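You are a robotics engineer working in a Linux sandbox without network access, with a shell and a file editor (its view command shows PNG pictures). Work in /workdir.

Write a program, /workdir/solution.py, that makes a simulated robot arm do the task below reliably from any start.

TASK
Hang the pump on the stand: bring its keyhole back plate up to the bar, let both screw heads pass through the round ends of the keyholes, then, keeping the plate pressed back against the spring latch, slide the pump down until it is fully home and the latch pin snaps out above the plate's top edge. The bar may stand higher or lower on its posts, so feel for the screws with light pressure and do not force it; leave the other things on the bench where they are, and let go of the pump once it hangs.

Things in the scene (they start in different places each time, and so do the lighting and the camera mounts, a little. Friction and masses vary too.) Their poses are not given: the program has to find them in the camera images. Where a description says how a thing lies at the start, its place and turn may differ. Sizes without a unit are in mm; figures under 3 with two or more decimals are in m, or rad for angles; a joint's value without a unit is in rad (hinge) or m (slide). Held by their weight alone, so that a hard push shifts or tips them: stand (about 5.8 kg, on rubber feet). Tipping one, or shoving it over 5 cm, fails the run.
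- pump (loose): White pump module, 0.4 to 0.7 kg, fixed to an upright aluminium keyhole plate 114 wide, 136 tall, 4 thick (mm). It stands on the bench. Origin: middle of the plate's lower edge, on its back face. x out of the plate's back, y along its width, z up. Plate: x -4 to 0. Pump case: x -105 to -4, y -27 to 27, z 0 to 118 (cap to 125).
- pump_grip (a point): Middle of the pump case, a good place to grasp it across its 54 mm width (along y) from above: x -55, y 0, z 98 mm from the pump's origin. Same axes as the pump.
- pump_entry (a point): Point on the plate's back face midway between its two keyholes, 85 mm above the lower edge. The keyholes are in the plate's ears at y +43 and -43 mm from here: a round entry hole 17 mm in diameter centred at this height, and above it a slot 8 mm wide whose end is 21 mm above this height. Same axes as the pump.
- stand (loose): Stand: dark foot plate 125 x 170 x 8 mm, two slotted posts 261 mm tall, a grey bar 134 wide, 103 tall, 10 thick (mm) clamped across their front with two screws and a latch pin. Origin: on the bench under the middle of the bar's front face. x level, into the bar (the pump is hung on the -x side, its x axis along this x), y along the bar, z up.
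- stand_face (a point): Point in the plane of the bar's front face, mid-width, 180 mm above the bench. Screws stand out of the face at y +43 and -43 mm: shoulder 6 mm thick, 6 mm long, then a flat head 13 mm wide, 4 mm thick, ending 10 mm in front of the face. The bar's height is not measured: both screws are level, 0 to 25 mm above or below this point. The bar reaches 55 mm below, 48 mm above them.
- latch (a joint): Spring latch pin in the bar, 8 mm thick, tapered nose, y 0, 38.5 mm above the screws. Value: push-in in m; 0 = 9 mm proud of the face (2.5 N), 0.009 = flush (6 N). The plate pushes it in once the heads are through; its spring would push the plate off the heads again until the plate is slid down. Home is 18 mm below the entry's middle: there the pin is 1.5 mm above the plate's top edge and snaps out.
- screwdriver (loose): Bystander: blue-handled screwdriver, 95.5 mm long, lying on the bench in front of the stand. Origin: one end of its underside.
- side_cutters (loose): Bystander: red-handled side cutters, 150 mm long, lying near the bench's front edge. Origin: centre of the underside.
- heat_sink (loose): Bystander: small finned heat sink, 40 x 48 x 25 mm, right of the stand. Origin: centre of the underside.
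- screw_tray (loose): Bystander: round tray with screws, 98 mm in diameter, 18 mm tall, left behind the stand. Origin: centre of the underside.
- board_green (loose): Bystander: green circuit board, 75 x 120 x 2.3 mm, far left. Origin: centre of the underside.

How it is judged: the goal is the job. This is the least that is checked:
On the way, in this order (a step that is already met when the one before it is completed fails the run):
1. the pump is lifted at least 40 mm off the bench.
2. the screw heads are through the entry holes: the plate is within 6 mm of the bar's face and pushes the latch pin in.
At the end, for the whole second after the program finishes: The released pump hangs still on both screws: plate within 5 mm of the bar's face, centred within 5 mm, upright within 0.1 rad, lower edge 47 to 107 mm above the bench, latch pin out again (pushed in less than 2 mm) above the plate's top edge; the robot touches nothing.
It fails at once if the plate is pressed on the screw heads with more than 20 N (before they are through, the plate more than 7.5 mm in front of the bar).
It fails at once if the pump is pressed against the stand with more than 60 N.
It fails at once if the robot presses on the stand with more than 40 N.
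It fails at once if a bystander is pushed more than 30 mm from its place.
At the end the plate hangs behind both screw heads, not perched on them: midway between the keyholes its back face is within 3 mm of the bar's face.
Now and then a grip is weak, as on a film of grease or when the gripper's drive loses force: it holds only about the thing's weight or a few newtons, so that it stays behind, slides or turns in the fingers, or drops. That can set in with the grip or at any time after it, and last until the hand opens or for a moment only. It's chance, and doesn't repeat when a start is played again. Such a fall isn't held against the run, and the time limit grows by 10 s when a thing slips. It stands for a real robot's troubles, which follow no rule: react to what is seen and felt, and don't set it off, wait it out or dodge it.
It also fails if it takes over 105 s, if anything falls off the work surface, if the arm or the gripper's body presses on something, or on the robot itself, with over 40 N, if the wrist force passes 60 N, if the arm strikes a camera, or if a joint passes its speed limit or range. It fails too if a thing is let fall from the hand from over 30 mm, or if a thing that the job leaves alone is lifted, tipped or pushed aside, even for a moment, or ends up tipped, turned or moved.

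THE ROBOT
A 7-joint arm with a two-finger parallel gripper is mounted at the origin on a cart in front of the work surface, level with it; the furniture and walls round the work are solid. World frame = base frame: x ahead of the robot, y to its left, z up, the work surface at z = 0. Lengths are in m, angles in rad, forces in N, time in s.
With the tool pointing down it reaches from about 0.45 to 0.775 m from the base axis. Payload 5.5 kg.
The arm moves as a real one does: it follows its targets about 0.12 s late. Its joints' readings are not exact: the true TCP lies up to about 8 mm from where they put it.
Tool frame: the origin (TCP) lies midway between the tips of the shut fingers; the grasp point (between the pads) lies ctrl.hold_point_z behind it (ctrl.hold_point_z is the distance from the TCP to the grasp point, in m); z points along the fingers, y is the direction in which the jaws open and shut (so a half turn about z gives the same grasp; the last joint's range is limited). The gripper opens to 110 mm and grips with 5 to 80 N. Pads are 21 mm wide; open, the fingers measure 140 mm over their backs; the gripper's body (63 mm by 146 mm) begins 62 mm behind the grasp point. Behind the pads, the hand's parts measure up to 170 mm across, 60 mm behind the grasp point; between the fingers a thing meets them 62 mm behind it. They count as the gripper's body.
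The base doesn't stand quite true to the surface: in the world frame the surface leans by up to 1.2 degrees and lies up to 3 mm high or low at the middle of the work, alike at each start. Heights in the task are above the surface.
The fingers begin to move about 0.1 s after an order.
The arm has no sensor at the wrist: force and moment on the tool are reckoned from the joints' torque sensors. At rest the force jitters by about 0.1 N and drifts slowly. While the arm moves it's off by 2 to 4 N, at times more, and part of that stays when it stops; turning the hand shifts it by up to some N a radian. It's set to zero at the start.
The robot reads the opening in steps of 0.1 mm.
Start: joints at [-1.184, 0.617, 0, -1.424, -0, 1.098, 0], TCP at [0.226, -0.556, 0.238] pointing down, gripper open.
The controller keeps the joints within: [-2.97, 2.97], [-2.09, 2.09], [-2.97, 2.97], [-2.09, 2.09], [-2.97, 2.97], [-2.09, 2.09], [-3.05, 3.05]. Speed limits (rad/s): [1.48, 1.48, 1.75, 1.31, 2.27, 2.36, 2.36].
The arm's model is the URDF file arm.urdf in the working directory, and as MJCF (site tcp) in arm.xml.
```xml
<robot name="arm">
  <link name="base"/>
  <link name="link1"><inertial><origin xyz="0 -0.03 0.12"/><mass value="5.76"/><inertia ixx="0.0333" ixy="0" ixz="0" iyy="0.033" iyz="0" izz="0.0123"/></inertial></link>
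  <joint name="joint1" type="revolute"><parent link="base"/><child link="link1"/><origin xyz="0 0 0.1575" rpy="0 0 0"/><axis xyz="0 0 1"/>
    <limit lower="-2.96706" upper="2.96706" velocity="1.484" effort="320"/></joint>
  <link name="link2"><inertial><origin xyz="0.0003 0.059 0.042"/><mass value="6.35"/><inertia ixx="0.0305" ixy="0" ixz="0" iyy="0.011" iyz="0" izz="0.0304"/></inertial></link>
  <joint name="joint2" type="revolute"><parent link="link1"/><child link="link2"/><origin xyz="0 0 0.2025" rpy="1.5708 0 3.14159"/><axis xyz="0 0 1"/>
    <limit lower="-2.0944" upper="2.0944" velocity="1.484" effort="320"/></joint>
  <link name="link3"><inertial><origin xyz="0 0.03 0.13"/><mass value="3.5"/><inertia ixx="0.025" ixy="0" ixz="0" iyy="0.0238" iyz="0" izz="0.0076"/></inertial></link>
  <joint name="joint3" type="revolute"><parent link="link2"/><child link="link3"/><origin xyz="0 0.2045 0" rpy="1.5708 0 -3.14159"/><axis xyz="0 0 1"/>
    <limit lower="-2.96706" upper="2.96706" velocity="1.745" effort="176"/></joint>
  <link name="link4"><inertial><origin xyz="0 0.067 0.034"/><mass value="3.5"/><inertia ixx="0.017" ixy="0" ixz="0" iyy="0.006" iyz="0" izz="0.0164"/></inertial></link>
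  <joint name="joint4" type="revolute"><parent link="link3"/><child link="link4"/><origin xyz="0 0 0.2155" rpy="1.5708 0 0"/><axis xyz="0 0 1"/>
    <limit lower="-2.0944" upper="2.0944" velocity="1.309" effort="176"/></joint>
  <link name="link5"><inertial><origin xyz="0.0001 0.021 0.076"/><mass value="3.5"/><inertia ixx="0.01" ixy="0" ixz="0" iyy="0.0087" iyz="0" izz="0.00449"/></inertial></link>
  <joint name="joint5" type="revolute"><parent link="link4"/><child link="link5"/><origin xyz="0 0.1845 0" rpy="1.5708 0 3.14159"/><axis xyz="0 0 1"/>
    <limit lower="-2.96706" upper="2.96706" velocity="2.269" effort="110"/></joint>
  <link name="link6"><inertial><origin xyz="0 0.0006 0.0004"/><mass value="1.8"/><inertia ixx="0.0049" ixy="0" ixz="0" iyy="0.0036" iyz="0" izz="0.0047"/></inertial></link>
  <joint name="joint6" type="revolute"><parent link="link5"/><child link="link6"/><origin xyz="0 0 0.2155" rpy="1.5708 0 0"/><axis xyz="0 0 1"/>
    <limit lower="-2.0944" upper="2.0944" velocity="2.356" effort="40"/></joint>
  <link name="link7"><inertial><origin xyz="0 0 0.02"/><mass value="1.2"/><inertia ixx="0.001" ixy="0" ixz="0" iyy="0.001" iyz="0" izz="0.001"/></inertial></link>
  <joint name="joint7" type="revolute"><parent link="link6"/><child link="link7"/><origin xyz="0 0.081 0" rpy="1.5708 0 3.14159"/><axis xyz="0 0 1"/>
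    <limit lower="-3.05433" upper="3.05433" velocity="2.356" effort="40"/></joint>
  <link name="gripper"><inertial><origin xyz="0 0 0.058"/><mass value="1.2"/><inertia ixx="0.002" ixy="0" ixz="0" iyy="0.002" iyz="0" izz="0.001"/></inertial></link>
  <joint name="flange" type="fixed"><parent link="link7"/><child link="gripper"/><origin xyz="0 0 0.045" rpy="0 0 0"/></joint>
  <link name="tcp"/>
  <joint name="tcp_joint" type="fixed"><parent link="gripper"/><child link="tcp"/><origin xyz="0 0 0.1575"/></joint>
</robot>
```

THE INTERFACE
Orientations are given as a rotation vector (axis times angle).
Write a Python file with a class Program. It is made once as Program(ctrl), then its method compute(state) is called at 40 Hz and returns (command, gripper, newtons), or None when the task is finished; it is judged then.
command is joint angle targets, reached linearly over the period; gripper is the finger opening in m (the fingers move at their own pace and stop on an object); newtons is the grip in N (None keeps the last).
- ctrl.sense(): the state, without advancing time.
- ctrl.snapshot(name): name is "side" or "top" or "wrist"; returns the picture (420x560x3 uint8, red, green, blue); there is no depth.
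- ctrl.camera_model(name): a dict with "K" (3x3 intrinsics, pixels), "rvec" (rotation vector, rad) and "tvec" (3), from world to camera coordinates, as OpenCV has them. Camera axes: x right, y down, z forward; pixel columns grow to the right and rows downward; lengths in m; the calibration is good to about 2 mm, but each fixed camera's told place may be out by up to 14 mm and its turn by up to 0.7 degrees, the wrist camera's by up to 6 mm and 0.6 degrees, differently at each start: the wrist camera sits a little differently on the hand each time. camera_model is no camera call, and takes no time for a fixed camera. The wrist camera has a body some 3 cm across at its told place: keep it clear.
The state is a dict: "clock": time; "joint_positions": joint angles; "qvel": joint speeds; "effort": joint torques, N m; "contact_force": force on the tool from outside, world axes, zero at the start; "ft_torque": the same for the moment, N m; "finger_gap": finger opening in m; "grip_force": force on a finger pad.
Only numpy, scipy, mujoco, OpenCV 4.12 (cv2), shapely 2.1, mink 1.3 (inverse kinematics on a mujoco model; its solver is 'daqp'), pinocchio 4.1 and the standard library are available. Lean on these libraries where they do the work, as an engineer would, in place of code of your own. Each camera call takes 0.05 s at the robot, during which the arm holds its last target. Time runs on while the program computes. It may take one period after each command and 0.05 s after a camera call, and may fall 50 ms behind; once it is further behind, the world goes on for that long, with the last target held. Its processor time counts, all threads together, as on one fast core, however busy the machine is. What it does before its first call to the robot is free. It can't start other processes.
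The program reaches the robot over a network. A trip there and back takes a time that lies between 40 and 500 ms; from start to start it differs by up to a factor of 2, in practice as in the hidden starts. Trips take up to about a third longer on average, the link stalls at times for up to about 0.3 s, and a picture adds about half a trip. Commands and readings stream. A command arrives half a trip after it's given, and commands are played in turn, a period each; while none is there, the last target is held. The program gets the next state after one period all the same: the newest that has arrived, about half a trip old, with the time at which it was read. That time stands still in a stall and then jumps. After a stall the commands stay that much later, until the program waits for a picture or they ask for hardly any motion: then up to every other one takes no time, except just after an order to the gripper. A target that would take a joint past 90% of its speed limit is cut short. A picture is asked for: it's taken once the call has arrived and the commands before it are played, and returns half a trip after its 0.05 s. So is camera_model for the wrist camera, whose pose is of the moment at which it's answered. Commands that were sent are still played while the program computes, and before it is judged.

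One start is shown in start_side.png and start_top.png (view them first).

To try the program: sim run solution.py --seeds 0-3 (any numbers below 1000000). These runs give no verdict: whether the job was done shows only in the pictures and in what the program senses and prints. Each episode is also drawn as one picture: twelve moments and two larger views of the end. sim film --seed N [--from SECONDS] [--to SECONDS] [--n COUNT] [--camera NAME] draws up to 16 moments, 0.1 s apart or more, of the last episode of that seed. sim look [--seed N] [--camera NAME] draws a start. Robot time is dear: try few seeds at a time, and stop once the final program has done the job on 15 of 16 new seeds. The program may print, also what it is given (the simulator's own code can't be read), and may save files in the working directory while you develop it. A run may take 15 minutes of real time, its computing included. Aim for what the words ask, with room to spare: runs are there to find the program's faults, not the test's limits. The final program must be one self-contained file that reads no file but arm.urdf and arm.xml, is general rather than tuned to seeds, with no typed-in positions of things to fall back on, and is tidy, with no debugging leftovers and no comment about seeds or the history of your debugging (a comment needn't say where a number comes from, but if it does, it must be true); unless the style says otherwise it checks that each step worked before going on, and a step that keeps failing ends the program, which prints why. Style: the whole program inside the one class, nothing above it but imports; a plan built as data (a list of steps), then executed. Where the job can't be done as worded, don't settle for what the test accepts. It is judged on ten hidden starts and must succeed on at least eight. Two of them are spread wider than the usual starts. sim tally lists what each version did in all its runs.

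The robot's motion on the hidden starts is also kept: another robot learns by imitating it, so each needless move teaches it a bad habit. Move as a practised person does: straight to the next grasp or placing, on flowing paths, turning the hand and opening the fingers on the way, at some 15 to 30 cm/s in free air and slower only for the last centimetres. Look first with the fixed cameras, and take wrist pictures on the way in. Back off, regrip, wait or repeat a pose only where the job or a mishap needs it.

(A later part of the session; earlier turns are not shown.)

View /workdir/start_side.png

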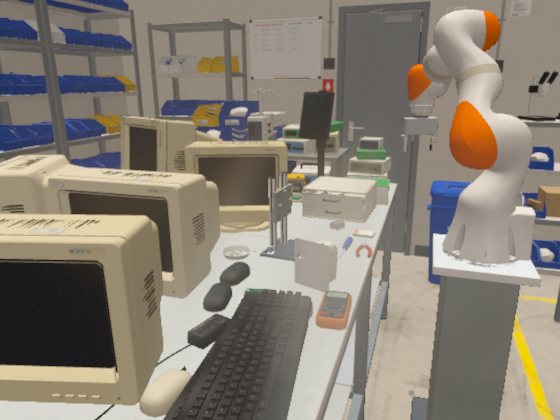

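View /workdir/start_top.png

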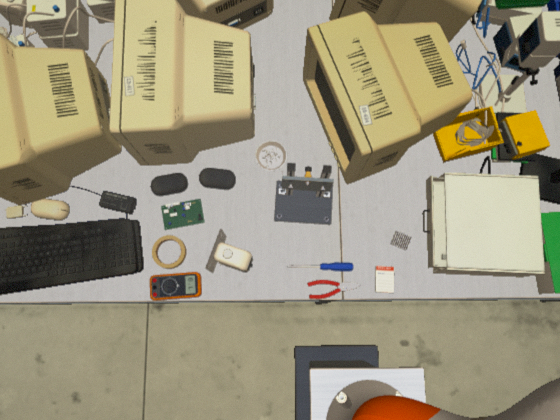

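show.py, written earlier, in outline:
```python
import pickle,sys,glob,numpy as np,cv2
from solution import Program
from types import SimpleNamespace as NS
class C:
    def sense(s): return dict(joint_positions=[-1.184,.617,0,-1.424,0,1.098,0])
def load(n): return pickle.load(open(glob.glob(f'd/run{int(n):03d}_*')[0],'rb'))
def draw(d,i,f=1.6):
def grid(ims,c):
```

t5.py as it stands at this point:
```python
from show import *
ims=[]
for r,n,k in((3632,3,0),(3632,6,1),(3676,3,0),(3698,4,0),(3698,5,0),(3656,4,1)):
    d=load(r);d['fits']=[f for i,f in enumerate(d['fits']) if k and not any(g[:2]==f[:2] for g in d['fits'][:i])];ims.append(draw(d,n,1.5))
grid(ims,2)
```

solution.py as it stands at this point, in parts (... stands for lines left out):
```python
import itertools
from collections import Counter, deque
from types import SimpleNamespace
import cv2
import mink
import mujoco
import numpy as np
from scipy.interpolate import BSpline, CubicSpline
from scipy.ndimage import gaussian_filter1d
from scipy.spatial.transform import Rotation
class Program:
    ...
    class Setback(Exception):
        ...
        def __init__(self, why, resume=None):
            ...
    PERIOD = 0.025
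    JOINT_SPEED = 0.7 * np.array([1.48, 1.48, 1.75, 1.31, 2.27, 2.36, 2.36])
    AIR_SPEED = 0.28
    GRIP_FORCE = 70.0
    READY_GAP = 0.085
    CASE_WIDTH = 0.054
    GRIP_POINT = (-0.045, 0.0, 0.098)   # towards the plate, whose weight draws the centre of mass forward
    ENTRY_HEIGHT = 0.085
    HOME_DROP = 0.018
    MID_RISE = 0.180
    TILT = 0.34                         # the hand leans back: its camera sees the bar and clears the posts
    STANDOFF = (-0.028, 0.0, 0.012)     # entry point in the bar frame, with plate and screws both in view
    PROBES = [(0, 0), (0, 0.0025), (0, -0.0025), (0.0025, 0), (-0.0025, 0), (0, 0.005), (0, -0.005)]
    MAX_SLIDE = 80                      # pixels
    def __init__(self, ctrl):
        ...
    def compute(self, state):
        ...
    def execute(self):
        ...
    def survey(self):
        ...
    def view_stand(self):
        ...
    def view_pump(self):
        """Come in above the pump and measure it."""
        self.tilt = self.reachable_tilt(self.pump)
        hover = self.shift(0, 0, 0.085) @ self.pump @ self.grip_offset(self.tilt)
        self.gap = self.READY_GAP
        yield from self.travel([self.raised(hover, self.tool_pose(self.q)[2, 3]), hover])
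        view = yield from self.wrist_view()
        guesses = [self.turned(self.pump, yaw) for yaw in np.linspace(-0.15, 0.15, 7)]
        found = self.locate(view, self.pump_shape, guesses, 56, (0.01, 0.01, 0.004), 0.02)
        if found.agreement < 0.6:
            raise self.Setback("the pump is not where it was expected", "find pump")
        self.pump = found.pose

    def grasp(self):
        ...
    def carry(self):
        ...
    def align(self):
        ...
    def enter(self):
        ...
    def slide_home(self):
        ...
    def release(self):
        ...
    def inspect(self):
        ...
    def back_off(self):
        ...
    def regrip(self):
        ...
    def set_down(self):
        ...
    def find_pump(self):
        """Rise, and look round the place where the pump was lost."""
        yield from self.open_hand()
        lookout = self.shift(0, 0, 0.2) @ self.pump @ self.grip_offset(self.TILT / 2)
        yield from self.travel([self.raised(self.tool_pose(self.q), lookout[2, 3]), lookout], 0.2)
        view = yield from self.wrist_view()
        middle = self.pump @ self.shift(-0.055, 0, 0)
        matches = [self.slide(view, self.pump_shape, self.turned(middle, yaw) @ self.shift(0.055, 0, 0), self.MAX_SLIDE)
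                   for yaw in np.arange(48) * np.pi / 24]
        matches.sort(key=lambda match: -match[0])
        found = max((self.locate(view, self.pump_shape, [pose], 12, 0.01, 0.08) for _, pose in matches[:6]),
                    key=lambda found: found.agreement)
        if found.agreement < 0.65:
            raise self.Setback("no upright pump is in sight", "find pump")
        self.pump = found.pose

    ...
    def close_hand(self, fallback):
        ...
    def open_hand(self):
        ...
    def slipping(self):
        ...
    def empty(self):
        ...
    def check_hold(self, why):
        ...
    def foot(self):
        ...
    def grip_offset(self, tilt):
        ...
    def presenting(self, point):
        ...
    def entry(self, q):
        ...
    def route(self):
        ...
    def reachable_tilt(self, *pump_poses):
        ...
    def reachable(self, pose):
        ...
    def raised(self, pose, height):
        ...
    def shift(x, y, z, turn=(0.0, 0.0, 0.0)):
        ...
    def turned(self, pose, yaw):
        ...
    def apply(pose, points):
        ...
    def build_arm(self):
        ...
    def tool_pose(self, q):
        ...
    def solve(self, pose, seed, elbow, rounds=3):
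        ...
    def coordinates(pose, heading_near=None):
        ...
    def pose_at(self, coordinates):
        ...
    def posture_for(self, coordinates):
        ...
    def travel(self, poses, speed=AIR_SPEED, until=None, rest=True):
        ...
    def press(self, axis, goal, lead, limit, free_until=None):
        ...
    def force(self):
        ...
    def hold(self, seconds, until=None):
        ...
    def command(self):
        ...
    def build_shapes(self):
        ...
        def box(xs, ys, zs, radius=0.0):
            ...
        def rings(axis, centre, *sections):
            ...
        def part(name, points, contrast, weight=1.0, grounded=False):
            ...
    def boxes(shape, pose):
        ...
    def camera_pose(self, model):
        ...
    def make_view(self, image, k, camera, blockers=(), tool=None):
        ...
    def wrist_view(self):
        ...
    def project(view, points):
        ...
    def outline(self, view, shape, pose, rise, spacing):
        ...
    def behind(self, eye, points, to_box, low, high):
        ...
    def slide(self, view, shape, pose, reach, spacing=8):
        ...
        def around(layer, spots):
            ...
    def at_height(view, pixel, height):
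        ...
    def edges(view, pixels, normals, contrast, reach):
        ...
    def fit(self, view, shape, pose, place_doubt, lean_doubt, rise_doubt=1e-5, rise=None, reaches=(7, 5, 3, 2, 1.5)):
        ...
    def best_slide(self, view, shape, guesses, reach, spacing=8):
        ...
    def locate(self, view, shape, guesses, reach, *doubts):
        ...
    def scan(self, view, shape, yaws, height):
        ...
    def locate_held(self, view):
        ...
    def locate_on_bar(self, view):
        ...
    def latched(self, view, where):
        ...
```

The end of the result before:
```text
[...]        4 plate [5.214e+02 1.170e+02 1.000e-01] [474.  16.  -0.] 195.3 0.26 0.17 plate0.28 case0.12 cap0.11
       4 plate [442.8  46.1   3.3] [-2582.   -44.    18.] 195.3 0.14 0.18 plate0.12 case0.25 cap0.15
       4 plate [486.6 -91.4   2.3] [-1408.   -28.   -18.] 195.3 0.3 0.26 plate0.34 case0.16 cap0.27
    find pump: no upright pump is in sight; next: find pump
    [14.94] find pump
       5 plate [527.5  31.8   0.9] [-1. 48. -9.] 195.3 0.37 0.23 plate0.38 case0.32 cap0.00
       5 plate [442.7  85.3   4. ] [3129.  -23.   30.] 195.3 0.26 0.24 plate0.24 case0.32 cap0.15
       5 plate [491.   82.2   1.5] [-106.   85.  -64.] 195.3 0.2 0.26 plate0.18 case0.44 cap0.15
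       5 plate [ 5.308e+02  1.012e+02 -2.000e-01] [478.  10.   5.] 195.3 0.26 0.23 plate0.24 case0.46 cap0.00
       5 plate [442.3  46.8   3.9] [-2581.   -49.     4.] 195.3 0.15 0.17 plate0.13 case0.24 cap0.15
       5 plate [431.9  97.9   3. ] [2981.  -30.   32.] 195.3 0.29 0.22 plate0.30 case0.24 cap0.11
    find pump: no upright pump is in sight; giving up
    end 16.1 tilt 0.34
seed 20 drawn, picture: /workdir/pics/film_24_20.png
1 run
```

```bash
cd /workdir; cat > t5.py <<'E'
from show import *
ims=[]
for r,n,k in((3903,3,1),(3903,4,0)):
    d=load(r);d['fits']=[f for i,f in enumerate(d['fits']) if k];ims.append(draw(d,n,1.5))
grid(ims,2)
E
python t5.py; sim film --seed 20 --from 12.7 --to 13.8 --n 12 --camera wrist
```

View /workdir/v.png

```text
picture: /workdir/pics/part_1_20.png
```

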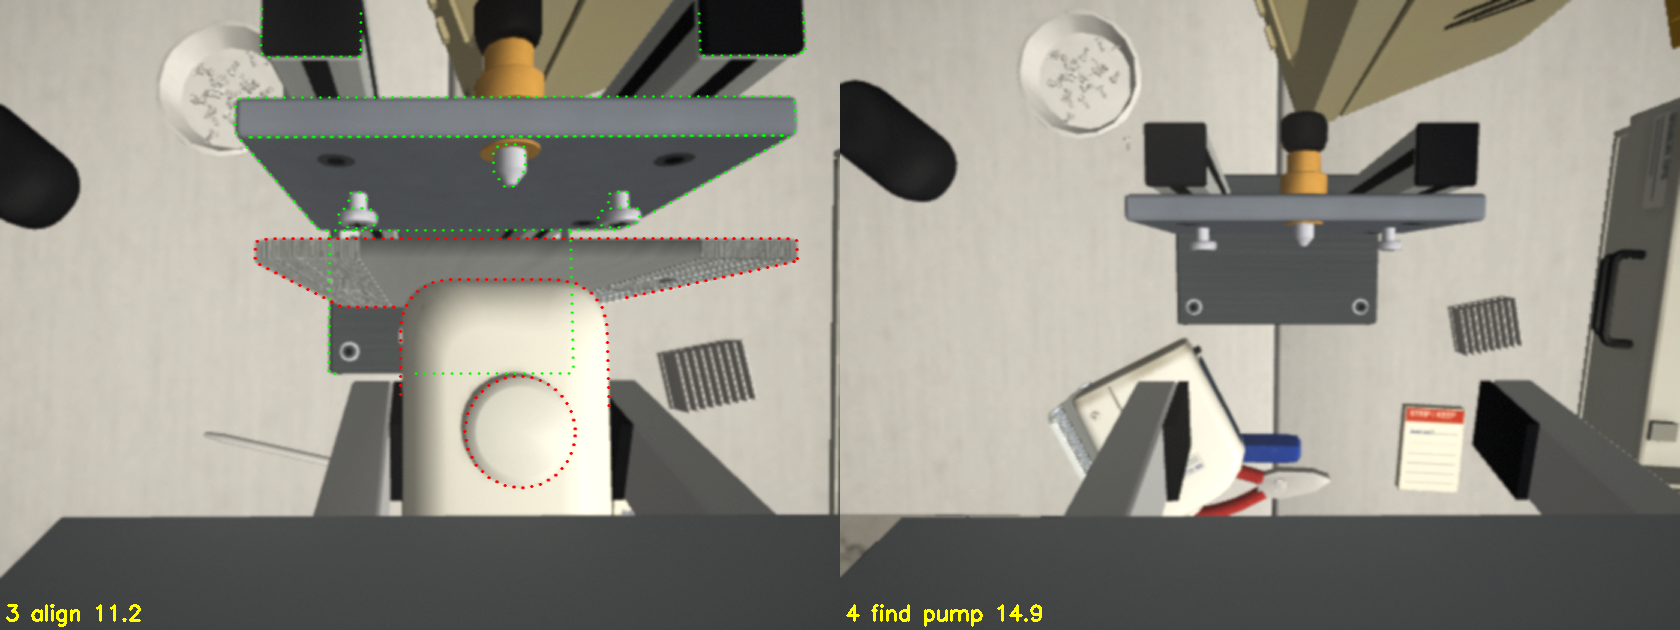

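```bash
cd /workdir; export OMP_NUM_THREADS=1; cat > t8.py <<'E'
from show import *
from scipy.spatial.transform import Rotation as Ro
import copy
s=lambda T:str((T[:3,3]*1e3).round(1))+str((Ro.from_matrix(T[:3,:3]).as_rotvec()*1e3).round())
for f in sorted(glob.glob('d/run3*'))+sorted(glob.glob('d/run00[123]*')):
    d=pickle.load(open(f,'rb'));F={x[:2]:x for x in d['fits']}
    for n,v in enumerate(d['views']):
        if v['stage']!='align' or (n,'bar') not in F: continue
        _,_,T,P.rise,cam=F[n,'bar'];V=P.make_view(v['image'],v['k'],cam,list(v['blockers'])+P.boxes(P.pump_shape,F[n,'plate'][2]));o=f[2:9]
        for dv in((0,0,0),(0,.002,.002),(.001,-.002,-.002)):
            r=P.locate(V,P.stand_shape,[T@P.shift(*dv)],24,.003,.005,.001);o+=' | '+s(np.linalg.inv(T)@r.pose)+f' {r.support:.2f}'
        sh=copy.deepcopy(P.stand_shape)
        for p in sh: p.weight=float(p.name in('shoulder','head'))
        r=P.fit(V,sh,T,(.0001,.003,.003),.0001);print(o,'screws',((np.linalg.inv(T)@r.pose)[1:3,3]*1e3).round(1))
E
python t8.py; python - <<'E'
from show import *
cv2.imwrite('v.png',draw(load(3903),3,4)[:1000,500:2200])
E
```

View /workdir/v.png

```text
run3430 | [-0.   0.   0.1][-0. -0.  0.] 0.76 | [-0.   0.   0.1][-0. -0.  0.] 0.76 | [-0.  0.  0.][-0. -0. -0.] 0.76 screws [0.  0.4]
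run3431 | [ 0.  0. -0.][-0. -0. -0.] 0.68 | [0. 0. 0.][-0. -0. -0.] 0.68 | [ 0.  0. -0.][-0. -0. -0.] 0.68 screws [0.1 0.2]
run3433 | [-0.   0.   0.1][-0. -0.  0.] 0.74 | [-0.   0.   0.1][-0. -0.  0.] 0.74 | [-0.  0.  0.][-0. -0. -0.] 0.74 screws [0.  0.2]
run3436 | [-0.  0.  0.][1. 0. 0.] 0.76 | [-0.  0.  0.][1. 0. 0.] 0.76 | [-0.  0.  0.][1. 0. 0.] 0.76 screws [0.1 0.1]
run3464 | [-0.  0.  0.][-0. -0.  0.] 0.77 | [-0.  0.  0.][ 0. -0.  0.] 0.77 | [ 0.  0. -0.][-0. -0. -0.] 0.77 screws [0. 0.]
run3467 | [-0.  0.  0.][ 0. -0. -0.] 0.79 | [-0. -0.  0.][ 0. -0.  0.] 0.78 | [-0.  0.  0.][ 0. -0.  0.] 0.79 screws [0.1 0.1]
run3475 | [ 0. -0. -0.][0. 0. 0.] 0.72 | [-0.  -0.   0.1][ 0. -0.  0.] 0.73 | [ 0.  0. -0.][-0.  0. -0.] 0.71 screws [0.1 0.3]
run3483 | [-0.  0.  0.][-0. -0. -0.] 0.75 | [-0.  0.  0.][-0. -0. -0.] 0.75 | [-0.  0.  0.][-0. -0. -0.] 0.75 screws [0.2 0.2]
run3632 | [-0.  0.  0.][-0. -0. -0.] 0.76 | [-0. -0.  0.][-0. -0.  0.] 0.77 | [ 0.  0. -0.][-0. -0. -0.] 0.76 screws [-0.  -0.1]
run3632 | [-0.  0.  0.][ 0. -0. -0.] 0.76 | [-0.  0.  0.][ 0. -0.  0.] 0.76 | [ 0.  0. -0.][ 0.  0. -0.] 0.76 screws [ 0.1 -0. ]
run3656 | [-0.  -0.   0.1][ 0. -0.  0.] 0.66 | [-0.1 -0.   0.2][ 0. -0.  0.] 0.66 | [ 0.  0. -0.][-0.  0. -0.] 0.65 screws [-0.2 -0.4]
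run3676 | [-0. -0.  0.][ 0. -0.  0.] 0.78 | [-0. -0.  0.][ 0. -0.  0.] 0.78 | [-0. -0.  0.][ 0. -0. -0.] 0.78 screws [0.1 0.3]
run3698 | [-0. -0.  0.][ 0. -0.  0.] 0.76 | [-0. -0.  0.][ 0. -0.  0.] 0.76 | [ 0.  0. -0.][0. 0. 0.] 0.76 screws [0.1 0.2]
run3842 | [0. 0. 0.][-0. -0. -0.] 0.69 | [-0.  0.  0.][-0. -0. -0.] 0.70 | [ 0.  0. -0.][-0. -0. -0.] 0.69 screws [0.2 0.3]
run3862 | [-0.  0.  0.][-0. -0. -0.] 0.75 | [-0.  0.  0.][-0. -0. -0.] 0.75 | [-0.  0. -0.][-0. -0. -0.] 0.75 screws [ 0.1 -0.2]
run3882 | [ 0.  0. -0.][-0. -0. -0.] 0.72 | [0. 0. 0.][-0. -0. -0.] 0.72 | [ 0.   0.  -0.1][-0. -0. -0.] 0.72 screws [0.  0.2]
run3903 | [-0. -0.  0.][-0. -0. -0.] 0.77 | [-0. -0.  0.][-0. -0. -0.] 0.77 | [-0.  0. -0.][-0.  0. -0.] 0.77 screws [-0.2 -0.1]
run001_ | [-0. -0.  0.][ 0. -0.  0.] 0.72 | [-0. -0.  0.][ 0. -0.  0.] 0.73 | [-0. -0.  0.][ 0. -0.  0.] 0.72 screws [0.1 0.3]
run002_ | [-0.  0. -0.][-0. -0. -0.] 0.73 | [-0.  0.  0.][-0. -0. -0.] 0.74 | [ 0.  0. -0.][-0. -0. -0.] 0.72 screws [0.1 0.2]
run003_ | [-0.  0.  0.][ 0. -0.  0.] 0.77 | [-0. -0.  0.][ 0. -0.  0.] 0.77 | [-0.  0.  0.][ 0. -0. -0.] 0.77 screws [0. 0.]
```

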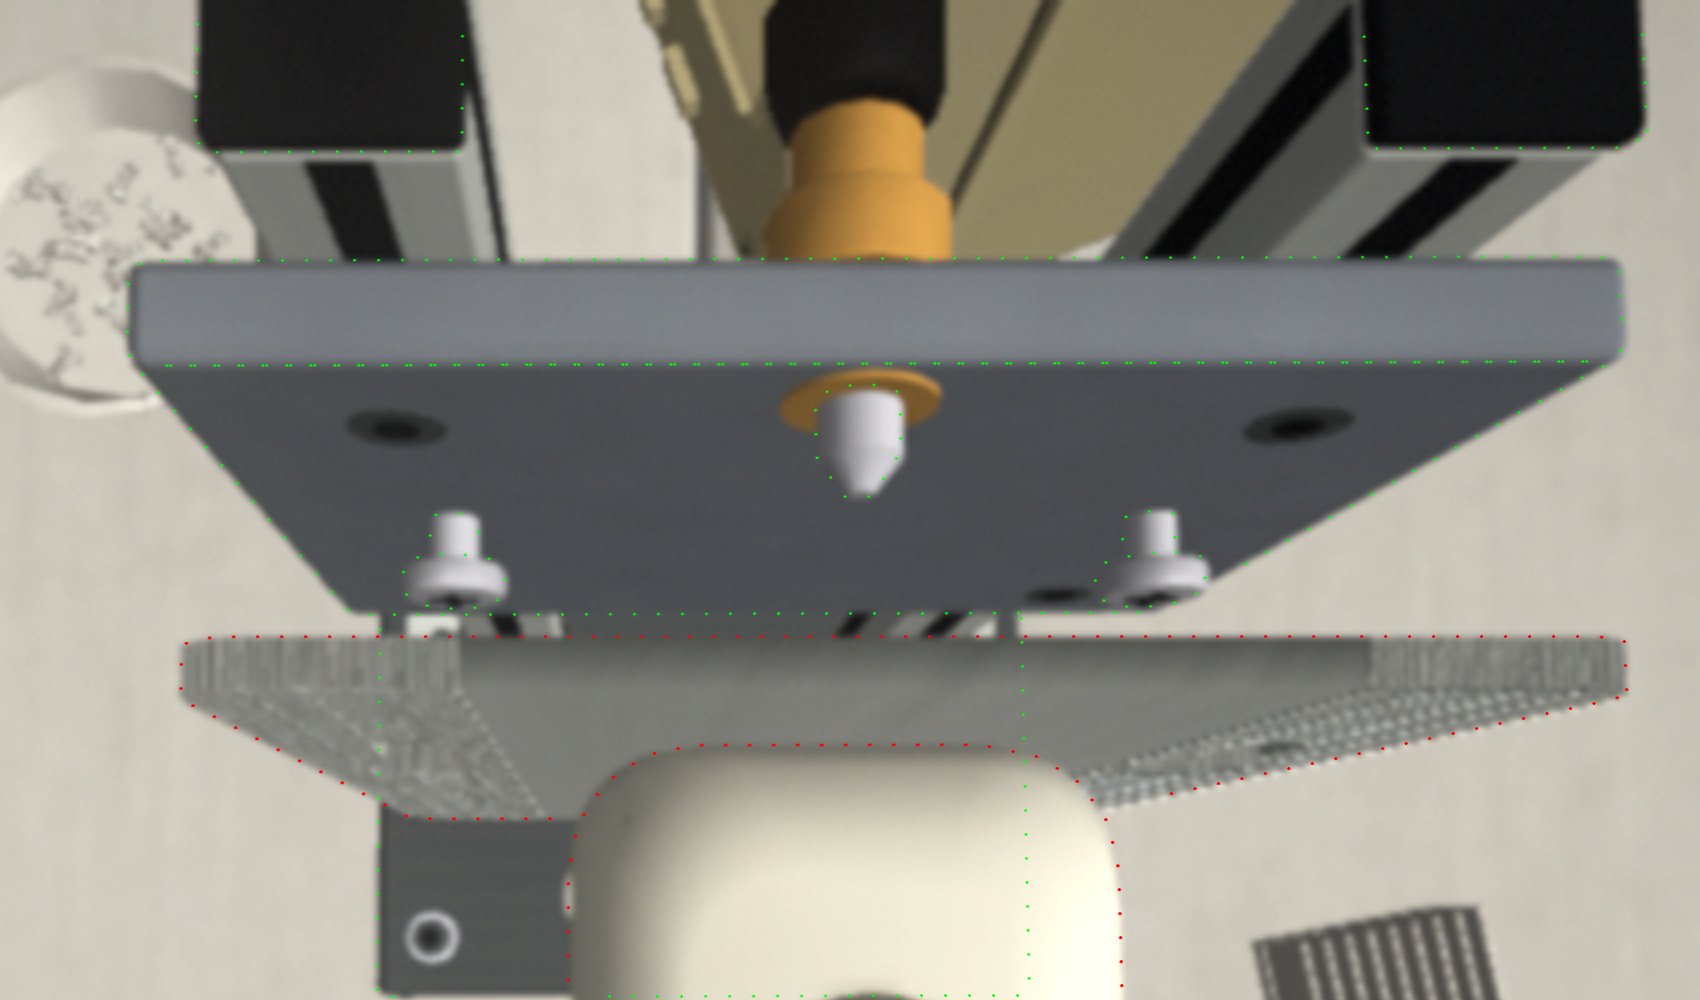

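```bash
cd /workdir; export OMP_NUM_THREADS=1 OPENBLAS_NUM_THREADS=1; python - <<'E'
exec(open('ed.py').read())
rep('''        if found.agreement < 0.6:
            raise self.Setback("the pump is not where''','''        if found.agreement < 0.5:
            raise self.Setback("the pump is not where''')
rep('''        if found.agreement < 0.65:
            raise self.Setback("no upright''','''        if found.agreement < 0.55:
            raise self.Setback("no upright''')
save()
E
mk(){ (cat solution.py devtail.py inj.py; echo "INJ=$2"; echo "GAP=${3:-0}") > $1.py; }; mk i1 "(3,'carry',55)"; mk i2 "('limp','enter',135)" .05385; mk i3 "('limp','slide home',25)" .0545
(cat solution.py devtail.py; cat <<'E'
    once=True
    def slide_home(s):
        if s.once:
            s.once=False;yield from s.press(2,-.009,lead=.0014,limit=10.);yield from s.hold(.5);raise s.Setback('TEST','regrip')
        yield from Base.slide_home(s)
E
) > i4.py
for k in 1 2 3 4; do sim run i$k.py --seeds $((20+k)) | grep -v '^    \[.*\(survey\|view stand\)$'; done
```

```text
seed 21: ran (28.03 s, 1.69 s of it while the program computed)
  peaks (forces smoothed over 0.04 s; joint_speed as a share of its limit): {'wrist_N': 24.37, 'joint_speed': 0.57}
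  printed:
    d/run4005_.pk
    [4.90] view pump
       2 plate [482.7 380.   -5.1] [ 62.   9. -26.] 165.9 0.95 0.73 plate1.00 case0.59 cap0.61
    [7.22] grasp
    [8.74] carry
       INJECT 3 10.08
    carry: the pump has dropped; next: find pump
    [10.57] find pump
       3 plate [561.  227.6  -4.9] [-180.   40.  -74.] 165.9 0.59 0.51 plate0.59 case0.58 cap0.37
       3 plate [450.4 253.7  -2.6] [2945.  -29.   29.] 165.9 0.08 0.28 plate0.00 case0.55 cap0.30
       3 plate [576.1 230.    0.8] [-180.  -61.  -29.] 165.9 0.6 0.7 plate0.59 case0.66 cap0.85
       3 plate [573.4 219.4  -1.3] [-295.  -26.  -56.] 165.9 0.31 0.33 plate0.29 case0.51 cap0.19
       3 plate [528.7 266.3  -3.3] [1395.   26.   10.] 165.9 0.52 0.37 plate0.55 case0.30 cap0.26
       3 plate [459.4 300.6  -0.8] [3030.  -24.   22.] 165.9 0.09 0.14 plate0.02 case0.40 cap0.00
    [12.77] view pump
       4 plate [582.2 227.6   0.6] [-169.  -92.  -36.] 165.9 0.5 0.71 plate0.44 case0.93 cap0.77
    [14.57] grasp
    [16.12] carry
    [17.22] align
       5 plate [ 0.1 -1.8  6.8] [ -6.  -1. -17.] 165.9 0.67 0.79 plate0.66 case0.77 cap0.95
       5 plate [ 0.1 -1.8  6.8] [ -6.  -1. -17.] 165.9 0.67 0.79 plate0.65 case0.76 cap0.95
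       5 bar [622.7 152.3 165.6] [-215.    8.  -30.] 166.1 0.75 0.45 bar0.71 crease0.96 pin0.32 foot0.96 head0.52 shoulder1.00
    [17.57] enter
       felt 0 aim [1. 0. 0.] at [-0.  -0.1 -0.5] [-7.8  0.3  1.1]
    [21.87] slide home
       felt 2 aim [  1.    0.  -18.7] at [  0.3  -0.1 -18.3] [-14.1  -0.7   7.7]
    [25.01] release
       6 case [619.2 149.   59.1] [-221.    9.  -30.] 166.1 0.72 0.76 case0.68 cap0.85
       latched True [ -1.5  -0.9 -21.5]
    the pump hangs on both screws, latched
    end 26.4 tilt 0.34
seed 21 drawn, picture: /workdir/pics/film_25_21.png
1 run
seed 22: ran (43.98 s, 2.06 s of it while the program computed)
  peaks (forces smoothed over 0.04 s; joint_speed as a share of its limit): {'wrist_N': 7.48, 'joint_speed': 0.89}
  printed:
    d/run4025_.pk
    [3.90] view pump
       2 plate [558.5 403.1  -5.9] [794.  21.  -6.] 175.4 0.99 0.93 plate1.00 case0.95 cap0.84
    [6.87] grasp
    [8.54] carry
    [11.18] align
       3 plate [-0.2 -0.1  0.2] [-1.  3. -0.] 175.4 0.77 0.76 plate0.78 case0.62 cap0.89
       3 plate [-0.3 -0.1  0.2] [-0.  3. -0.] 175.4 0.77 0.76 plate0.78 case0.62 cap0.88
       3 bar [594.6 -10.4 178.7] [ 66.  15. -18.] 175.6 0.73 0.54 bar0.66 crease0.97 pin0.44 foot1.00 head0.41 shoulder1.00 post0.93
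    [11.62] enter
       INJECT limp 15.09
    enter: the bar is not felt where it was seen; next: inspect
    [16.54] inspect
    inspect: the pump is not hooked on; next: back off
    [16.96] back off
    [21.04] align
       5 plate [-1.7 -4.6  0.2] [-4.  6.  2.] 175.6 0.11 0.14 plate0.10 case0.19 cap0.12
       5 plate [-1.5 -4.6  0.1] [-4.  5.  3.] 175.6 0.11 0.15 plate0.10 case0.20 cap0.14
       5 plate [-39.5  -5.2 -36.4] [ -4. 415.  -5.] 175.6 0.19 0.21 plate0.19 case0.25 cap0.19
       5 plate [-36.8  12.3 -29.6] [-15. 424.  24.] 175.6 0.08 0.19 plate0.07 case0.19 cap0.31
       5 plate [-12.9  -0.8 -33. ] [-11. 279.  -6.] 175.6 0.06 0.15 plate0.04 case0.17 cap0.24
       5 plate [ 12.6  -2.8 -25.2] [ -3. -17.  -8.] 175.6 0.16 0.17 plate0.15 case0.28 cap0.07
    align: the pump is not seen in the fingers as it should be; next: set down
    [21.46] set down
       felt 2 aim [ -7.1 417.4 -88.6] at [ -7.1 417.4 -87.7] [ 0.1 -1.3  0.1]
    [37.43] view pump
       7 plate [544.7 415.   -5.9] [694.  20.  -8.] 175.6 0.0 0.0 plate0.00 case0.00 cap0.00
    view pump: the pump is not where it was expected; next: find pump
    [39.19] find pump
       8 plate [384.9 314.4  -3.6] [-2478.   -20.     8.] 175.6 0.0 0.0 plate0.00 case0.00 cap0.00
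       8 plate [470.2 378.4  -5.8] [663.  20.  -8.] 175.6 0.0 0.0 plate0.00 case0.00 cap0.00
       8 plate [402.  319.6  -3.6] [-2347.   -21.     6.] 175.6 0.0 0.0 plate0.00 case0.00 cap0.00
       8 plate [519.2 512.3  -5.5] [1773.   20.   27.] 175.6 0.21 0.12 plate0.23 case0.13 cap0.00
       8 plate [544.8 419.6  -3.7] [-1284.   -14.   -16.] 175.6 0.05 0.15 plate0.00 case0.44 cap0.00
       8 plate [512.  511.6  -5.8] [1972.   14.    8.] 175.6 0.12 0.1 plate0.11 case0.18 cap0.00
    find pump: no upright pump is in sight; next: find pump
    [40.90] find pump
       9 plate [384.9 314.4  -3.6] [-2478.   -20.     8.] 175.6 0.0 0.0 plate0.00 case0.00 cap0.00
       9 plate [470.2 378.4  -5.8] [663.  20.  -8.] 175.6 0.0 0.0 plate0.00 case0.00 cap0.00
       9 plate [402.  319.6  -3.6] [-2347.   -21.     6.] 175.6 0.0 0.0 plate0.00 case0.00 cap0.00
       9 plate [518.8 513.4  -5.8] [1778.   13.   32.] 175.6 0.24 0.14 plate0.26 case0.16 cap0.00
       9 plate [545.3 419.8  -4. ] [-1284.   -16.   -15.] 175.6 0.05 0.14 plate0.00 case0.43 cap0.00
       9 plate [544.6 432.3  -4.8] [-1227.    17.   -14.] 175.6 0.1 0.12 plate0.08 case0.29 cap0.00
    find pump: no upright pump is in sight; giving up
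    end 42.0 tilt 0.34
seed 22 drawn, picture: /workdir/pics/film_26_22.png
1 run
seed 23: ran (24.39 s, 1.32 s of it while the program computed)
  peaks (forces smoothed over 0.04 s; joint_speed as a share of its limit): {'wrist_N': 11.12, 'joint_speed': 0.7}
  printed:
    d/run4045_.pk
    [4.38] view pump
       2 plate [512.6 253.6  -2.6] [-2189.   -25.     0.] 181.9 0.95 0.78 plate0.98 case0.80 cap0.57
    [7.34] grasp
    [8.83] carry
    [11.27] align
       3 plate [-0.6 -0.7  2.3] [-3.  1. -4.] 181.9 0.75 0.75 plate0.76 case0.55 cap0.95
       3 plate [-0.6 -0.7  2.3] [-2.  1. -3.] 181.9 0.75 0.75 plate0.76 case0.54 cap0.95
       3 bar [577.   48.  183.2] [-206.   16.  -26.] 181.5 0.8 0.57 bar0.74 crease0.95 pin0.64 foot0.95 head0.52 shoulder1.00 post0.90
    [11.63] enter
       felt 0 aim [1.2 0.  0. ] at [ 0.1 -0.2 -0.5] [-7.6  0.5  1.4]
    [16.08] slide home
       INJECT limp 16.68
       felt 2 aim [  1.2   0.  -20.4] at [  1.2   0.  -20. ] [ 0.2 -0.3  7. ]
    [21.36] release
       4 case [572.4  46.   76.4] [-206.   17.  -25.] 181.5 0.81 0.76 case0.85 cap0.67
       latched True [ -1.8  -0.4 -21.9]
    the pump hangs on both screws, latched
    end 22.7 tilt 0.34
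seed 23 drawn, picture: /workdir/pics/film_27_23.png
1 run
seed 24: ran (20.79 s, 1.32 s of it while the program computed)
  peaks (forces smoothed over 0.04 s; joint_speed as a share of its limit): {'wrist_N': 11.42, 'joint_speed': 0.7}
  printed:
    d/run4065_.pk
    [4.72] view pump
       2 plate [5.135e+02 2.114e+02 2.000e-01] [-1761.   -33.    -9.] 156.1 0.99 0.91 plate1.00 case0.96 cap0.77
    [7.53] grasp
    [9.09] carry
    [11.43] align
       3 plate [-0.7  0.4  0.7] [-0.  0.  7.] 156.1 0.72 0.8 plate0.71 case0.83 cap0.88
       3 plate [-0.7  0.5  0.7] [-0.  0.  8.] 156.1 0.72 0.8 plate0.71 case0.83 cap0.86
       3 bar [564.1  77.5 158.5] [ -8.  13. -21.] 156.5 0.75 0.47 bar0.72 crease0.97 pin0.61 foot0.84 head0.57 shoulder1.00
    [11.88] enter
       felt 0 aim [1.4 0.  0. ] at [ 0.3 -0.1 -0.6] [-7.6  0.6  1.7]
    [17.02] slide home
    slide home: TEST; next: regrip
    [18.99] regrip
    Traceback (most recent call last):
      File "/workdir/i4.py", line 782, in compute
        try: r=super().compute(st)
               ~~~~~~~~~~~~~~~^^^^
      File "/workdir/i4.py", line 89, in compute
        return next(self.commands, None)
      File "/workdir/i4.py", line 97, in execute
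        yield from action()
      File "/workdir/i4.py", line 759, in g
        if r is not None: yield from r
                          ^^^^^^^^^^^^
      File "/workdir/i4.py", line 245, in regrip
        yield from self.travel([self.hung @ self.grip_offset(self.tilt)], 0.08)
                                ~~~~~~~~~~^~~~~~~~~~~~~~~~~~~~~~~~~~~~~
    ValueError: matmul: Input operand 0 does not have enough dimensions (has 0, gufunc core with signature (n?,k),(k,m?)->(n?,m?) requires 1)
    
    end 19.3 tilt 0.31
seed 24 drawn, picture: /workdir/pics/film_28_24.png
1 run
```

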